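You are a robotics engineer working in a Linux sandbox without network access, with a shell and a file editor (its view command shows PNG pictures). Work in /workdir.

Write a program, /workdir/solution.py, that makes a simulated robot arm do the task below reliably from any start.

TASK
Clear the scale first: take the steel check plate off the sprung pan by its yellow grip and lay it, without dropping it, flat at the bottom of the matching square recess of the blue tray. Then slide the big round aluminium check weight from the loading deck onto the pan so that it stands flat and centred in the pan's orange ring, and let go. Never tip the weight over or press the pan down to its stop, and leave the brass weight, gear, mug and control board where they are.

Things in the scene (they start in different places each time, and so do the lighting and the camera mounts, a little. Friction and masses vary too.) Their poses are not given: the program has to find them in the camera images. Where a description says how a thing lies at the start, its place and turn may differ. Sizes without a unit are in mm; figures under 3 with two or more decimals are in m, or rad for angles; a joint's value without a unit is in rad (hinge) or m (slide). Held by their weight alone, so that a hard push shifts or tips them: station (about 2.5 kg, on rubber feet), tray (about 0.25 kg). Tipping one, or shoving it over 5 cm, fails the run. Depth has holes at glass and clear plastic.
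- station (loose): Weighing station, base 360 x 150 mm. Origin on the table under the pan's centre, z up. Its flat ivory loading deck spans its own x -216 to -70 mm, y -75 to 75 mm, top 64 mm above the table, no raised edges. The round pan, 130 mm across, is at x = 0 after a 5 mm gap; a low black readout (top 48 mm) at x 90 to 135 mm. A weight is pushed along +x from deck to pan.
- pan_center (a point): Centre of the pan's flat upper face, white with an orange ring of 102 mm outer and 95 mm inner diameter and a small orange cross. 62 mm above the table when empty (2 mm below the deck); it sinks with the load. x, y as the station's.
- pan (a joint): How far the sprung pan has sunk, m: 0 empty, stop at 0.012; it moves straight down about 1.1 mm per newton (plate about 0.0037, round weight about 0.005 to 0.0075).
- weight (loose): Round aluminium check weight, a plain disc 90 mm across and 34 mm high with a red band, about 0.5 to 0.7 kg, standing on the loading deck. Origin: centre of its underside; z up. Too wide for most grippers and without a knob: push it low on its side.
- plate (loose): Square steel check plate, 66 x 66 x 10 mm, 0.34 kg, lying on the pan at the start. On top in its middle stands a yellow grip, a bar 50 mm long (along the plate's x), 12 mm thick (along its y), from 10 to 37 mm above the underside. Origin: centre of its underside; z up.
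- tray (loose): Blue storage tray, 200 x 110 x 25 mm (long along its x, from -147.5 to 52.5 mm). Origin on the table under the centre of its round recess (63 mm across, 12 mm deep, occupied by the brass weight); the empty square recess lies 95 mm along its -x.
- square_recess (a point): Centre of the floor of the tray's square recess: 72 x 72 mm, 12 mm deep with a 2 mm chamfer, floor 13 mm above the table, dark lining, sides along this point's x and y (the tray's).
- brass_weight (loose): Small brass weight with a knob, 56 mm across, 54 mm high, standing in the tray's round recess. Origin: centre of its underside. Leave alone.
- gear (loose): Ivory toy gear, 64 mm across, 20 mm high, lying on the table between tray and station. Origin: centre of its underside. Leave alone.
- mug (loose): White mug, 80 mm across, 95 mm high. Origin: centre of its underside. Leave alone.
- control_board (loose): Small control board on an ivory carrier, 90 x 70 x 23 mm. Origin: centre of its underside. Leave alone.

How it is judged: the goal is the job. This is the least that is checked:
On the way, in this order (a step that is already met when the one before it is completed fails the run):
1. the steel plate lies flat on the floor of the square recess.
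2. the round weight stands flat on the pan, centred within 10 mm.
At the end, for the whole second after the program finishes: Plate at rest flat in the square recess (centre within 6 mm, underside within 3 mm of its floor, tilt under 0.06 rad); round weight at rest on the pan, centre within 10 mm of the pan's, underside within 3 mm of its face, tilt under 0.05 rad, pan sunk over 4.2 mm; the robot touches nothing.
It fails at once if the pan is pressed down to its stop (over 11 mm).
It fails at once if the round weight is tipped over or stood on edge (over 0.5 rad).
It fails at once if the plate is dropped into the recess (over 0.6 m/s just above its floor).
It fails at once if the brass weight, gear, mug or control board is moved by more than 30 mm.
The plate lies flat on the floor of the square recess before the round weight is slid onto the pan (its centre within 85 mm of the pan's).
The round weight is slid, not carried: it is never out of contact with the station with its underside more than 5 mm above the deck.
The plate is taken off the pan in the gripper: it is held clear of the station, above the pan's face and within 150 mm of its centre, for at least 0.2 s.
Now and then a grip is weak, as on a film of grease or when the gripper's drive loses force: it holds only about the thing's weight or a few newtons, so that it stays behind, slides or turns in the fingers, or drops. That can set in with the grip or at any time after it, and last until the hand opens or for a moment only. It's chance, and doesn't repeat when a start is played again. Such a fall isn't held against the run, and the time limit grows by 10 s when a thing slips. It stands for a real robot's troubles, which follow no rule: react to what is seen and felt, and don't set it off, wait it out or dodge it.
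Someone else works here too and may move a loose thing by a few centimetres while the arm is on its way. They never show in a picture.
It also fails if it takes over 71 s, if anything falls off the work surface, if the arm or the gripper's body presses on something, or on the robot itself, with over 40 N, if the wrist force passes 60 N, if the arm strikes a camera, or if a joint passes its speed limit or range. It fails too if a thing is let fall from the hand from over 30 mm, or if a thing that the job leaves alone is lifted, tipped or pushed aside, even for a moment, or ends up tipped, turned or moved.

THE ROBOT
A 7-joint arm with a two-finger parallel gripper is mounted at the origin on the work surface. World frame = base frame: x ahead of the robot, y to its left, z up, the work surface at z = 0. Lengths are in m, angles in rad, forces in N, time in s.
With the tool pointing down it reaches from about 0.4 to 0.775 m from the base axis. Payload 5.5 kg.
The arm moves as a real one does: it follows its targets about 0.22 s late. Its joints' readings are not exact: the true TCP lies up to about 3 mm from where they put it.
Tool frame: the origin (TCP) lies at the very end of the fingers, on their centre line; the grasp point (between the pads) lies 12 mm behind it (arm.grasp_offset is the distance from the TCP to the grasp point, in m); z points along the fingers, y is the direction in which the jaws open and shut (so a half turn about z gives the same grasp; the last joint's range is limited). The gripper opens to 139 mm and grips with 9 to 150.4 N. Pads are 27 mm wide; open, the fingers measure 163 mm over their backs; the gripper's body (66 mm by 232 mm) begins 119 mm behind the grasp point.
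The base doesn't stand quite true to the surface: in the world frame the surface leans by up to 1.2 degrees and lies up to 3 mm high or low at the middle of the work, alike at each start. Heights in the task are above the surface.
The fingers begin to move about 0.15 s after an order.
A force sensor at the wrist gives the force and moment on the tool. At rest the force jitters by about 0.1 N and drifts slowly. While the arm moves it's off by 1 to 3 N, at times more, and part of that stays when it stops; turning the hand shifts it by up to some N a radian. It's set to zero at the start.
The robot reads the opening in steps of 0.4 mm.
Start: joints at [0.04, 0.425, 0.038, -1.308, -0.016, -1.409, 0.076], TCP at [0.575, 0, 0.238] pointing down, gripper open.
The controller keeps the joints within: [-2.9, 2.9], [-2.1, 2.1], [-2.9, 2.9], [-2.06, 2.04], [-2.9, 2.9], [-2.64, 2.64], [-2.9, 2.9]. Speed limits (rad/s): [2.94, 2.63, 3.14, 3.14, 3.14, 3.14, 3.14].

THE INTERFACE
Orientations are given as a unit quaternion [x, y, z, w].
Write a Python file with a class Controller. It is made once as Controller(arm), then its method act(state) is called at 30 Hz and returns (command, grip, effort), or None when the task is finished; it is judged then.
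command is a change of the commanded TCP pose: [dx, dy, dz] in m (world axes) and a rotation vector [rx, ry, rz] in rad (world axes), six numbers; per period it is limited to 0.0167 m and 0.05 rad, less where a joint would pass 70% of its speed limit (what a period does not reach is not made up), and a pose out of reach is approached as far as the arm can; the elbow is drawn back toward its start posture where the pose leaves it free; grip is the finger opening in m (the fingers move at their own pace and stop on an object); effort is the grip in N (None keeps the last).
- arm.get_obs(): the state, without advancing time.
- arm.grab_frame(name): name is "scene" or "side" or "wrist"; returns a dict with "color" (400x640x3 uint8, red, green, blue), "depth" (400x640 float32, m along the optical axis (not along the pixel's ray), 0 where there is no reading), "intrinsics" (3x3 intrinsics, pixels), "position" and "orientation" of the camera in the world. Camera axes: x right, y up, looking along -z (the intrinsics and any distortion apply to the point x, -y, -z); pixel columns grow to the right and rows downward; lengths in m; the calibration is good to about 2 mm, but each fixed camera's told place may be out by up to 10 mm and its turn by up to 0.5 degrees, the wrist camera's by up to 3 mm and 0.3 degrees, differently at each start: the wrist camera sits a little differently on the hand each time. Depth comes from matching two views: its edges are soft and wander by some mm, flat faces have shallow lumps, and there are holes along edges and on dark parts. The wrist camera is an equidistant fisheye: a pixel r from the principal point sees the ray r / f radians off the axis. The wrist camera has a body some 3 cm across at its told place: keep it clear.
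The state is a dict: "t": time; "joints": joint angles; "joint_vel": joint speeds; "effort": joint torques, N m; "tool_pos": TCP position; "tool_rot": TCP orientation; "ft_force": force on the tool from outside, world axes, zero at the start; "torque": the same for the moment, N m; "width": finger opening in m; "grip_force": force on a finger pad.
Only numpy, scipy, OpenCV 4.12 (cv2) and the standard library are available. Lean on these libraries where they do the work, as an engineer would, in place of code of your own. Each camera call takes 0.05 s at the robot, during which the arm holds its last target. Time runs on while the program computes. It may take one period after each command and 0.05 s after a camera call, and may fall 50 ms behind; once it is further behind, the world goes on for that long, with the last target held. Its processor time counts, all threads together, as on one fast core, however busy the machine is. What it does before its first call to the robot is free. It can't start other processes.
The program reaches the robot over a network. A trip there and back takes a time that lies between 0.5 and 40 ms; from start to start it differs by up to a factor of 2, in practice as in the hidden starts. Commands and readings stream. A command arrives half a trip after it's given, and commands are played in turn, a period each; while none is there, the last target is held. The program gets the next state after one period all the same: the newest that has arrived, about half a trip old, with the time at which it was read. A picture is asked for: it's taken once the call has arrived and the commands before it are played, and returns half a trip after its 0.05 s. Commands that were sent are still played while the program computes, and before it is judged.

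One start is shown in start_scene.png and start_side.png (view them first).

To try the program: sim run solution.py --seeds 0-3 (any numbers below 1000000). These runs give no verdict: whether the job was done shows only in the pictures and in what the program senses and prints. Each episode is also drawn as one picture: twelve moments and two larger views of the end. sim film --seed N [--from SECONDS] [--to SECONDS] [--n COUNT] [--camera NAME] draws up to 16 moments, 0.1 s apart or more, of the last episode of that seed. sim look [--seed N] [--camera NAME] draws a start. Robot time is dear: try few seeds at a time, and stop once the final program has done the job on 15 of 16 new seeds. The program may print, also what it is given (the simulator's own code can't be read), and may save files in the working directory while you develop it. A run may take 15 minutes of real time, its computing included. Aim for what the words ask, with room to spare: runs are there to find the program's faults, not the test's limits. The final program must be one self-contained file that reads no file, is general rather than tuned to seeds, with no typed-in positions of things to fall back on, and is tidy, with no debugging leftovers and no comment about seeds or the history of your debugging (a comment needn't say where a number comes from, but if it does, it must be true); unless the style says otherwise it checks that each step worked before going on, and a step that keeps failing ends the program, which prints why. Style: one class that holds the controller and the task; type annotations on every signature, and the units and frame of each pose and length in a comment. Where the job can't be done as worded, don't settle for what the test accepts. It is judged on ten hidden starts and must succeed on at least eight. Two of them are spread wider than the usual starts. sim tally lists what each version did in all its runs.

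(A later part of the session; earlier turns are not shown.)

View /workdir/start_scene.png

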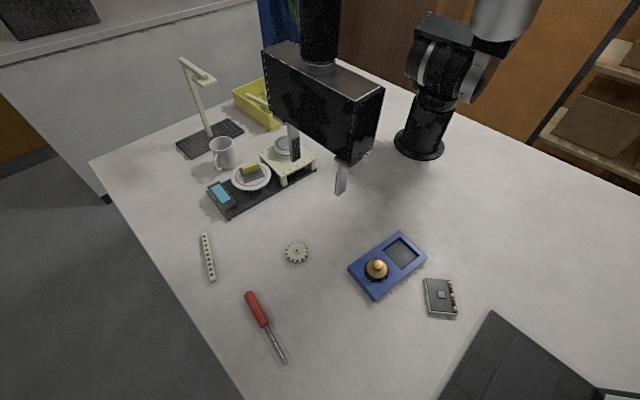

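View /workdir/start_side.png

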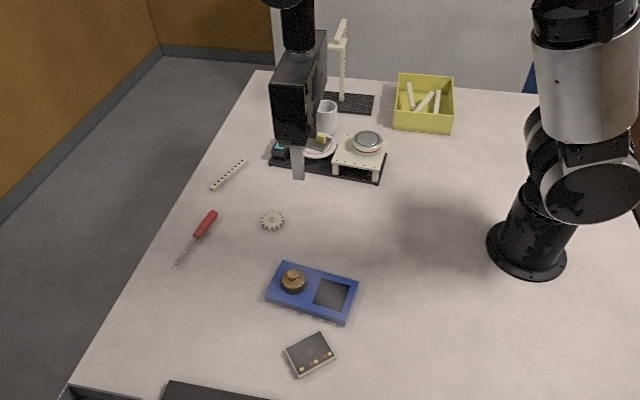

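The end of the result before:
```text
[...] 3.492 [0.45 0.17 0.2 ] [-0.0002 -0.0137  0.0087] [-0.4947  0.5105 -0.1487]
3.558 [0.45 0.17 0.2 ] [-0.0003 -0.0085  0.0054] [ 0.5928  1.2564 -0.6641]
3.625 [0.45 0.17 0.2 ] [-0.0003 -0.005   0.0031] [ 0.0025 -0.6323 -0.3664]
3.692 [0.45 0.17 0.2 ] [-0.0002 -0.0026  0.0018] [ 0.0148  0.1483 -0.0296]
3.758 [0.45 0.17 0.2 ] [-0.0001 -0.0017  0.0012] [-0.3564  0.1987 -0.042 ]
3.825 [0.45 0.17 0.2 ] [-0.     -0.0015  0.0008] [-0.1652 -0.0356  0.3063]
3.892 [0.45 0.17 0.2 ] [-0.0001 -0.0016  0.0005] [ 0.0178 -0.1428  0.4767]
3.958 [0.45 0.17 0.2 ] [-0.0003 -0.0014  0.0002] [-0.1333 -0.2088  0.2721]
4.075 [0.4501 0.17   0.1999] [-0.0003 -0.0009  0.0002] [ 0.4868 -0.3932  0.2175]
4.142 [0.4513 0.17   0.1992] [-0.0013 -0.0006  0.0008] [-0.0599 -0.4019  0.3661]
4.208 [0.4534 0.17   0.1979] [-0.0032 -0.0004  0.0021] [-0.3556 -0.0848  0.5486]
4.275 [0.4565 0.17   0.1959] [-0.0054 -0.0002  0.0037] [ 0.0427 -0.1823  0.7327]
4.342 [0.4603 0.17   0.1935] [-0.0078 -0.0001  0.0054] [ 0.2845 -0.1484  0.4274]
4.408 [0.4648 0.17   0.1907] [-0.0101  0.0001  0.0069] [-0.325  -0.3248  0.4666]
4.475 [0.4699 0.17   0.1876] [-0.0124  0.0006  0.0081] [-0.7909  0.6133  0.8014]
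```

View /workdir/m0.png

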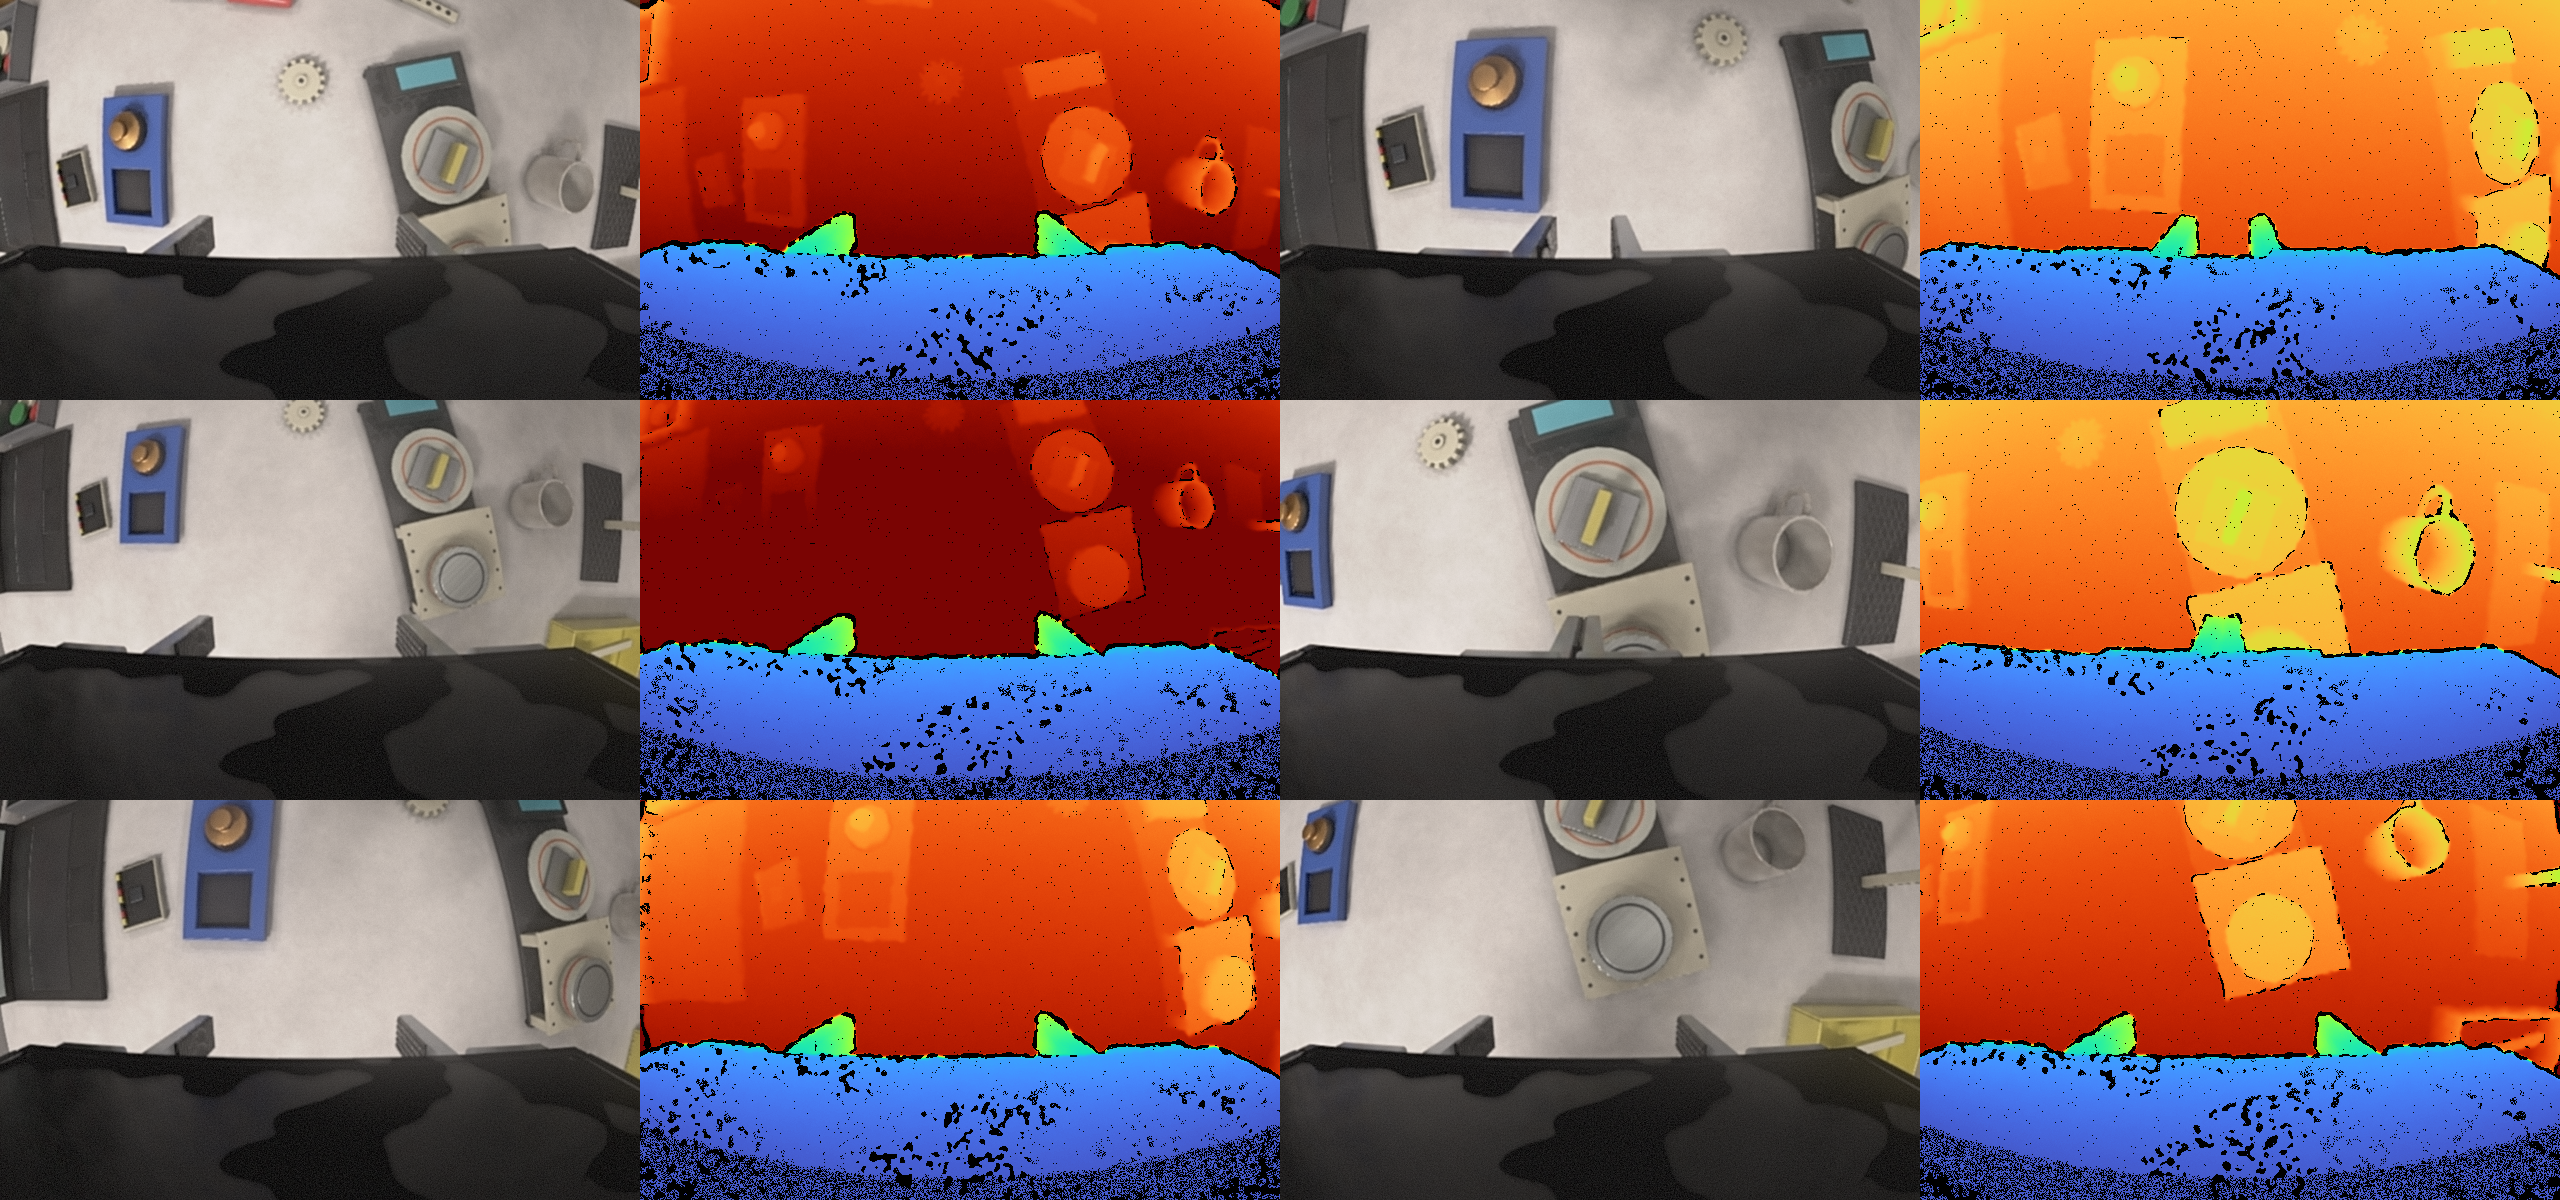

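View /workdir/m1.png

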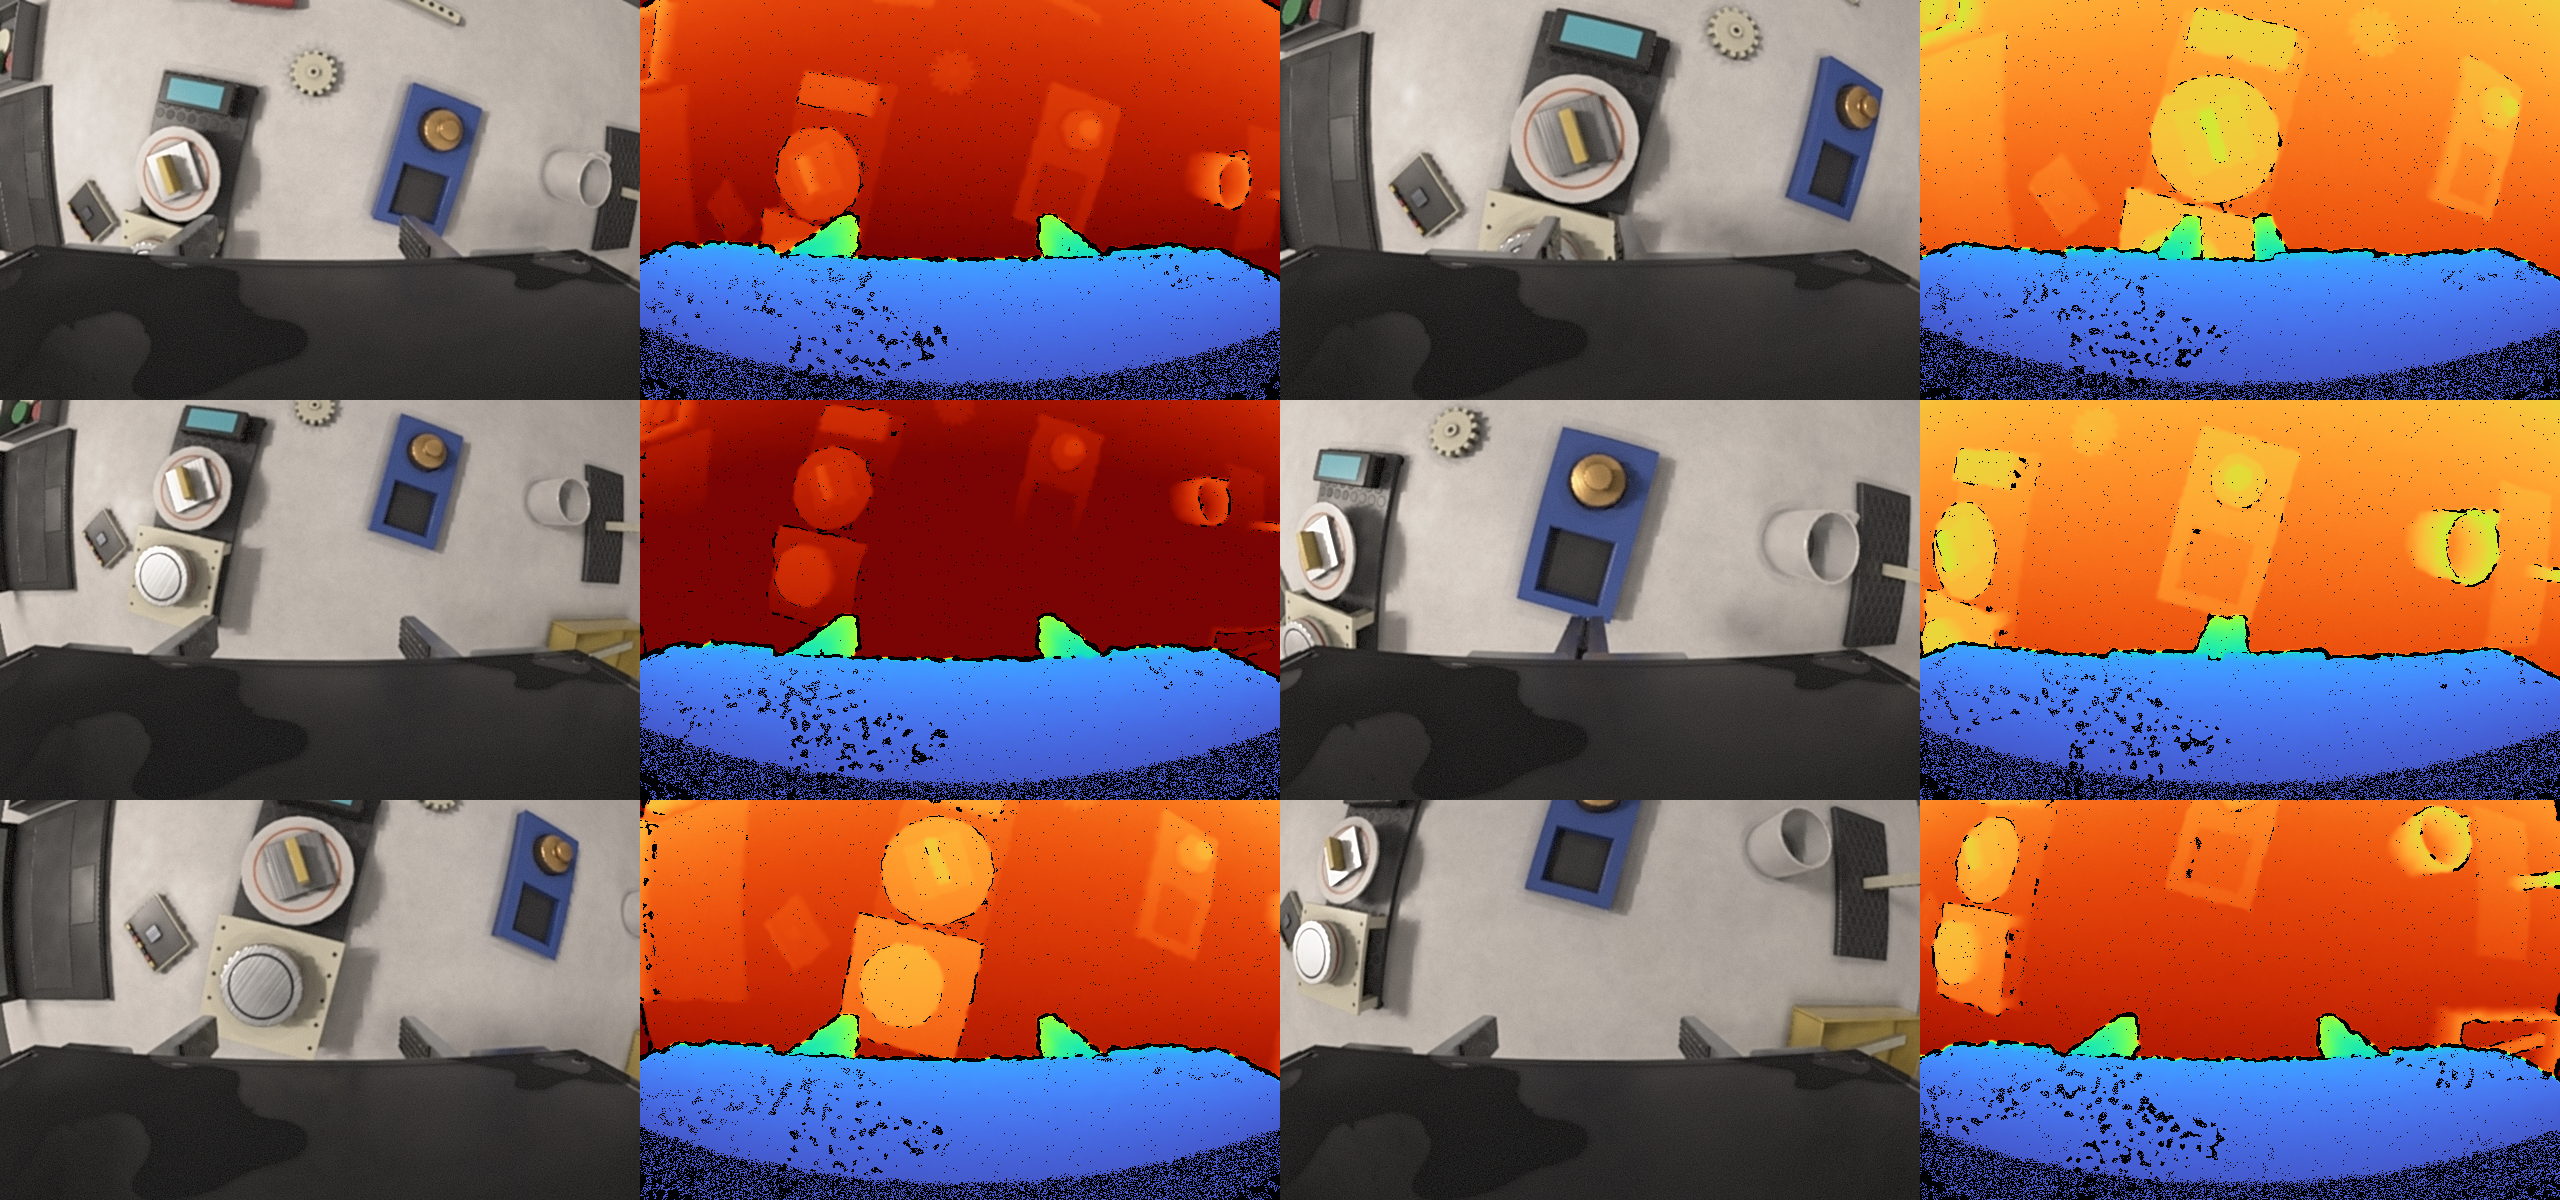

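```bash
cd /workdir; cat > v2.py <<'E'
import pickle,cv2,numpy as np,glob
from scipy.spatial.transform import Rotation as R
np.set_printoptions(precision=4,suppress=True,linewidth=150)
def cloud(n,fr):
    K=fr['intrinsics']; v,u=np.mgrid[:400,:640]; x=(u-K[0,2])/K[0,0]; y=(v-K[1,2])/K[1,1]
    if n=='wrist':
        r=np.hypot(x,y); s=np.tan(r)/r; x=x*s; y=y*s
    d=fr['depth']; P=np.stack([x*d,-y*d,-d],-1)
    return P@R.from_quat(fr['orientation']).as_matrix().T+fr['position']
def ortho(fr,z,x0,x1,y0,y1,res):
    X,Y=np.meshgrid(np.arange(x1,x0,-res),np.arange(y1,y0,-res),indexing='ij')
    P=(np.stack([X,Y,z(X,Y)],-1)-fr['position'])@R.from_quat(fr['orientation']).as_matrix()
    r=np.hypot(P[...,0],P[...,1]); th=np.arctan2(r,-P[...,2]); K=fr['intrinsics']
    return cv2.remap(fr['color'],(K[0,2]+K[0,0]*th*P[...,0]/r).astype('f'),(K[1,2]-K[0,0]*th*P[...,1]/r).astype('f'),cv2.INTER_CUBIC)
if __name__=='__main__':
  for k,f in enumerate(sorted(glob.glob('data/p*'))):
    rec,log=pickle.load(open(f,'rb')); ims=[]
    for n,fr,o in rec:
        P=cloud(n,fr); m=(fr['depth']>0)&(abs(P[...,2])<0.02)&(P[...,0]>0.25)&(P[...,0]<0.8)&(abs(P[...,1])<0.4)
        Q=P[m]; A=np.c_[Q[:,0]-0.55,Q[:,1],np.ones(len(Q))]; w=np.ones(len(Q),bool)
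        for t in (0.006,0.004,0.003,0.002,0.002):
            c=np.linalg.lstsq(A[w],Q[w,2],rcond=None)[0]; w=abs(A@c-Q[:,2])<t
        print(n,c,np.std((A@c-Q[:,2])[w]),w.mean())
        if n=='wrist':
            h=P[...,2]-(c[0]*(P[...,0]-.55)+c[1]*P[...,1]+c[2]); ok=fr['depth']>0
            hist,e=np.histogram(h[ok],np.arange(0.008,0.11,0.001)); print('   peaks',[(round(e[i]*1000+.5,1),hist[i]) for i in range(1,len(hist)-1) if hist[i]>max(hist[i-1],hist[i+1],150)].__repr__().replace('np.float64','').replace('np.int64',''))
            T=(P-o['tool_pos'])@R.from_quat(o['tool_rot']).as_matrix()
            fm=ok&(T[...,2]<0.01)&(T[...,2]>-0.05)&(abs(T[...,0])<0.03)&(abs(T[...,1])<0.1)
            for sg in (-1,1):
                F=T[fm&(T[...,1]*sg>0)]; print('   finger',o['width'],[np.percentile(F[:,i],[3,50,97]) for i in range(3)])
            a=cv2.applyColorMap(np.clip((h+0.005)/0.01*255,0,255).astype(np.uint8),cv2.COLORMAP_TURBO)[:270]
            b=cv2.applyColorMap(np.clip((h-0.05)/0.055*255,0,255).astype(np.uint8),cv2.COLORMAP_TURBO)[:270]
            ims.append(np.hstack([a,b,fr['color'][:270,:,::-1]]))
    cv2.imwrite(f'm{k}.png',np.vstack(ims))
E
python3 v2.py
```

View /workdir/m1.png

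```text
scene [ 0.0126 -0.0052 -0.0097] 0.0010471990952874313 0.6209071252059308
side [ 0.0081 -0.0113 -0.0051] 0.0011121029139467714 0.46589670952277185
wrist [ 0.0092 -0.0067  0.0002] 0.00086842937938505 0.8104664602957393
   peaks [((15.5), (2688)), ((18.5), (2829)), ((24.5), (1460)), ((29.5), (163)), ((34.5), (167)), ((37.5), (162)), ((47.5), (893)), ((53.5), (186)), ((58.5), (1279)), ((64.5), (1341)), ((68.5), (611))]
   finger 0.138805 [array([-0.0118,  0.0041,  0.01  ]), array([-0.0869, -0.072 , -0.0701]), array([-0.0486, -0.0268,  0.002 ])]
   finger 0.138805 [array([-0.0117,  0.0061,  0.0102]), array([0.0664, 0.0686, 0.0864]), array([-0.0489, -0.0282,  0.0009])]
scene [ 0.0127 -0.005  -0.0097] 0.00104850839941151 0.6287731861355612
side [ 0.0088 -0.0121 -0.0049] 0.0011017967228492999 0.46846717768703583
wrist [ 0.0093 -0.0072 -0.0002] 0.0009129094241810171 0.8226869408342844
   peaks [((18.5), (3437)), ((24.5), (1189)), ((34.5), (209)), ((36.5), (203)), ((39.5), (196)), ((44.5), (303)), ((48.5), (478)), ((59.5), (963)), ((64.5), (1783)), ((68.5), (540)), ((98.5), (879))]
   finger 0.138805 [array([-0.0129,  0.0037,  0.0099]), array([-0.0848, -0.0717, -0.0698]), array([-0.0485, -0.0278, -0.0006])]
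   finger 0.138805 [array([-0.0106,  0.0068,  0.0102]), array([0.067 , 0.0687, 0.0858]), array([-0.0486, -0.0296, -0.0016])]
wrist [ 0.0091 -0.0072 -0.0005] 0.0008447123272832104 0.823275626672492
   peaks [((12.5), (2668)), ((18.5), (6216)), ((24.5), (2259)), ((32.5), (201)), ((38.5), (202)), ((41.5), (214)), ((46.5), (386)), ((58.5), (802)), ((64.5), (1484)), ((68.5), (367)), ((98.5), (698))]
   finger 0.138805 [array([-0.0134,  0.0032,  0.0098]), array([-0.0894, -0.0715, -0.0697]), array([-0.0485, -0.0272,  0.0022])]
   finger 0.138805 [array([-0.0109,  0.0059,  0.0099]), array([0.0673, 0.0688, 0.0813]), array([-0.0487, -0.0289,  0.0012])]
wrist [ 0.0088 -0.0067 -0.0003] 0.0008082410090922106 0.7994603752274582
   peaks [((12.5), (3555)), ((18.5), (6492)), ((24.5), (3265)), ((31.5), (153)), ((35.5), (236)), ((39.5), (156)), ((44.5), (403)), ((48.5), (637)), ((59.5), (941)), ((64.5), (1398)), ((68.5), (427)), ((99.5), (314))]
   finger 0.039882 [array([-0.0111,  0.0078,  0.0101]), array([-0.0402, -0.0236, -0.0214]), array([-0.0485, -0.0299, -0.0007])]
   finger 0.039882 [array([-0.0094,  0.0095,  0.0107]), array([0.0181, 0.023 , 0.0315]), array([-0.0489, -0.0303,  0.001 ])]
wrist [ 0.0098 -0.0064  0.0005] 0.0008056311034299432 0.8423527743643067
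   peaks [((12.5), (2575)), ((15.5), (3932)), ((24.5), (1161)), ((29.5), (193)), ((32.5), (169)), ((35.5), (168)), ((38.5), (171)), ((40.5), (191)), ((48.5), (1170)), ((52.5), (173)), ((54.5), (187)), ((59.5), (2893)), ((64.5), (3539)), ((68.5), (1483)), ((81.5), (156)), ((84.5), (160)), ((87.5), (166)), ((92.5), (237)), ((95.5), (244)), ((98.5), (254))]
   finger 0.000391 [array([-0.003 ,  0.0094,  0.0105]), array([-0.0206, -0.0076, -0.0005]), array([-0.0491, -0.0299,  0.0026])]
   finger 0.000391 [array([-0.0053,  0.0096,  0.0103]), array([0.0004, 0.0057, 0.0153]), array([-0.0486, -0.0298,  0.0046])]
wrist [ 0.0099 -0.0069  0.0001] 0.0008383816038165006 0.8934616069837876
   peaks [((15.5), (2965)), ((24.5), (883)), ((31.5), (157)), ((34.5), (178)), ((36.5), (160)), ((40.5), (178)), ((42.5), (213)), ((45.5), (215)), ((50.5), (189)), ((53.5), (195)), ((58.5), (1105)), ((64.5), (4073)), ((68.5), (826)), ((75.5), (189)), ((77.5), (165)), ((87.5), (152)), ((90.5), (202)), ((98.5), (2080))]
   finger 0.138805 [array([-0.0128,  0.0034,  0.0094]), array([-0.0867, -0.0722, -0.0701]), array([-0.0485, -0.0248,  0.0012])]
   finger 0.138805 [array([-0.0109,  0.0063,  0.0109]), array([0.0667, 0.0683, 0.0833]), array([-0.0488, -0.0296,  0.001 ])]
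scene [ 0.0117 -0.0013 -0.0097] 0.0010598938298514654 0.6036693390985797
side [ 0.0188 -0.0063 -0.0069] 0.0011157141358692116 0.4487693808955871
wrist [ 0.0106 -0.0099  0.0014] 0.0008699846551144363 0.8201803105060577
   peaks [((13.5), (2342)), ((15.5), (2774)), ((18.5), (3150)), ((24.5), (1975)), ((31.5), (164)), ((38.5), (167)), ((47.5), (823)), ((53.5), (194)), ((58.5), (1275)), ((64.5), (508)), ((68.5), (524))]
   finger 0.138805 [array([-0.0135,  0.0038,  0.0102]), array([-0.0824, -0.0686, -0.0666]), array([-0.0487, -0.0289,  0.002 ])]
   finger 0.138805 [array([-0.0118,  0.0053,  0.0099]), array([0.069 , 0.0709, 0.0848]), array([-0.0486, -0.0272,  0.0014])]
scene [ 0.0111 -0.0016 -0.0096] 0.0010654267944014237 0.6169578801203425
side [ 0.02   -0.0059 -0.0068] 0.001118755204244679 0.44241868493446246
wrist [ 0.0108 -0.0103  0.0014] 0.000915390398948133 0.8203929704661947
   peaks [((18.5), (3396)), ((24.5), (1529)), ((32.5), (218)), ((35.5), (235)), ((37.5), (185)), ((48.5), (609)), ((51.5), (229)), ((53.5), (198)), ((58.5), (1057)), ((64.5), (1401)), ((68.5), (508)), ((98.5), (867))]
   finger 0.138805 [array([-0.0128,  0.004 ,  0.0103]), array([-0.0806, -0.0684, -0.067 ]), array([-0.0486, -0.0292,  0.    ])]
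   finger 0.138805 [array([-0.0123,  0.0051,  0.0099]), array([0.0694, 0.0708, 0.0865]), array([-0.0489, -0.0276,  0.0013])]
wrist [ 0.0102 -0.0103  0.0012] 0.0008468384428916497 0.8357396793150983
   peaks [((12.5), (1920)), ((18.5), (6313)), ((24.5), (1599)), ((32.5), (176)), ((34.5), (173)), ((44.5), (263)), ((46.5), (295)), ((58.5), (2080)), ((64.5), (3219)), ((68.5), (1000)), ((98.5), (2127))]
   finger 0.138805 [array([-0.0126,  0.0041,  0.0102]), array([-0.0847, -0.0683, -0.0667]), array([-0.0482, -0.0291,  0.0025])]
   finger 0.138805 [array([-0.0111,  0.0053,  0.0091]), array([0.0694, 0.071 , 0.0855]), array([-0.0485, -0.0281,  0.0022])]
wrist [ 0.0102 -0.0099  0.0011] 0.0008054561222399385 0.8112980636619408
   peaks [((12.5), (3041)), ((18.5), (6492)), ((24.5), (1821)), ((30.5), (171)), ((34.5), (239)), ((47.5), (1413)), ((58.5), (3058)), ((64.5), (1742)), ((68.5), (1455)), ((95.5), (270))]
   finger 0.039882 [array([-0.0131,  0.0075,  0.0098]), array([-0.0393, -0.0214, -0.0181]), array([-0.0488, -0.0289,  0.0036])]
   finger 0.039882 [array([-0.0105,  0.0087,  0.0099]), array([0.0203, 0.0253, 0.0359]), array([-0.0486, -0.0285,  0.004 ])]
wrist [ 0.0113 -0.0097  0.0008] 0.0008049791383737501 0.8286241703834909
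   peaks [((12.5), (3457)), ((15.5), (3857)), ((24.5), (3880)), ((33.5), (160)), ((36.5), (162)), ((44.5), (545)), ((47.5), (742)), ((52.5), (158)), ((58.5), (929)), ((64.5), (793)), ((68.5), (425)), ((84.5), (155)), ((91.5), (230)), ((98.5), (240))]
   finger 0.000391 [array([-0.0061,  0.0091,  0.0101]), array([-0.0414, -0.006 , -0.0004]), array([-0.0486, -0.032 ,  0.0006])]
   finger 0.000391 [array([0.0032, 0.0093, 0.0104]), array([0.0005, 0.0072, 0.0136]), array([-0.049 , -0.0331,  0.0027])]
wrist [ 0.011  -0.0102  0.0007] 0.0008323873082738768 0.8560171995636564
   peaks [((15.5), (3166)), ((20.5), (409)), ((24.5), (1851)), ((29.5), (180)), ((32.5), (181)), ((36.5), (166)), ((40.5), (172)), ((43.5), (209)), ((46.5), (189)), ((49.5), (185)), ((51.5), (159)), ((58.5), (832)), ((63.5), (1246)), ((68.5), (499)), ((71.5), (300)), ((90.5), (199)), ((98.5), (717))]
   finger 0.138805 [array([-0.0127,  0.0036,  0.0107]), array([-0.0855, -0.069 , -0.0672]), array([-0.0484, -0.0291,  0.    ])]
   finger 0.138805 [array([-0.0118,  0.0049,  0.0096]), array([0.0693, 0.0707, 0.0834]), array([-0.0487, -0.0279,  0.0015])]
```

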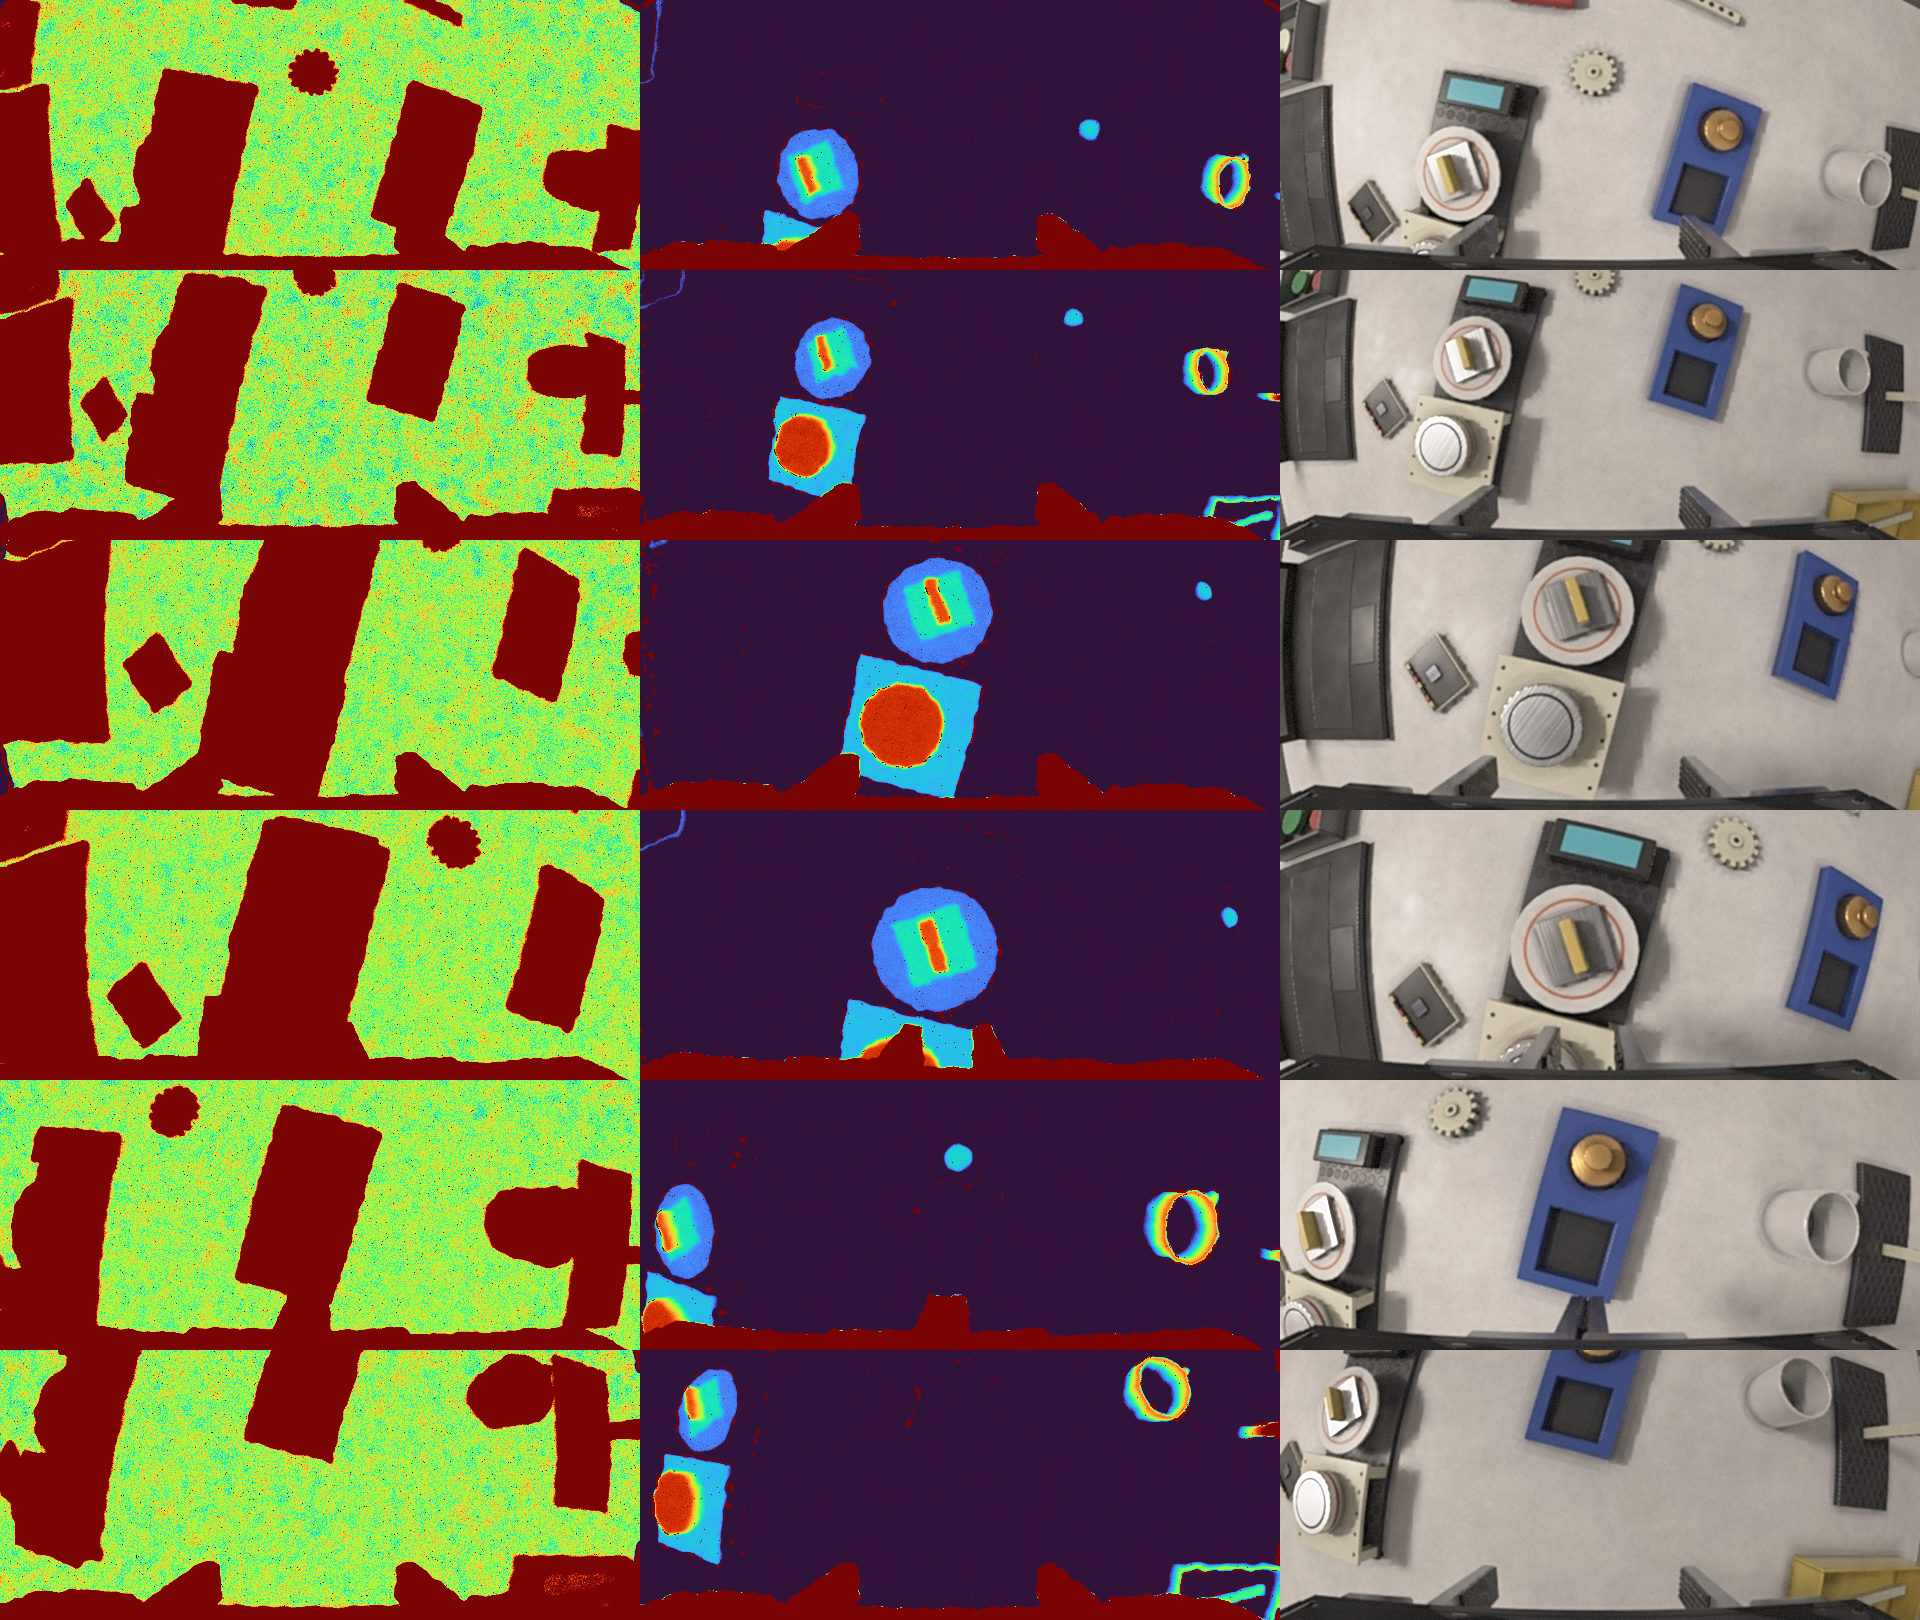

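```bash
cd /workdir; cat > v3.py <<'E'
import pickle,cv2,numpy as np,glob
F=[pickle.load(open(f,'rb'))[0] for f in sorted(glob.glob('data/p*'))]
W=[[r[1] for r in rec if r[0]=='wrist'] for rec in F]
out=[]
for fr,(u,v) in [(W[0][3],(220,125)),(W[0][4],(315,110)),(W[1][4],(305,125)),(W[1][3],(295,135)),(W[1][2],(265,170))]:
    c=fr['color'][max(v-95,0):v+95,u-80:u+80]; h=cv2.cvtColor(c,cv2.COLOR_RGB2HSV)
    z=lambda a:cv2.resize(a,None,fx=2.5,fy=2.5,interpolation=cv2.INTER_NEAREST)
    out.append(np.vstack([z(c[...,::-1]),z(cv2.applyColorMap(h[...,1],cv2.COLORMAP_TURBO)),z(cv2.applyColorMap(np.clip(h[...,0].astype(int)*6,0,255).astype(np.uint8),cv2.COLORMAP_TURBO))]))
cv2.imwrite('m.png',np.hstack(out))
for fr,p in [(W[0][4],(316,115)),(W[1][3],(293,135)),(W[0][3],(210,75)),(W[1][4],(318,75)),(W[0][3],(215,120)),(W[1][4],(310,120)),(W[1][4],(290,165)),(W[1][2],(310,160)),(W[0][5],(560,230))]:
    print(fr['color'][p[1],p[0]],cv2.cvtColor(fr['color'],cv2.COLOR_RGB2HSV)[p[1],p[0]])
E
python3 v3.py
```

View /workdir/m.png

```text
[192 174 103] [ 24 118 192]
[194 164  93] [ 21 133 194]
[156 120  85] [ 15 116 156]
[156 120  72] [ 17 137 156]
[ 84 103 161] [113 122 161]
[ 65  80 131] [113 128 131]
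[57 54 54] [ 0 13 57]
[111 103  88] [ 20  53 111]
[155 141  76] [ 25 130 155]
```

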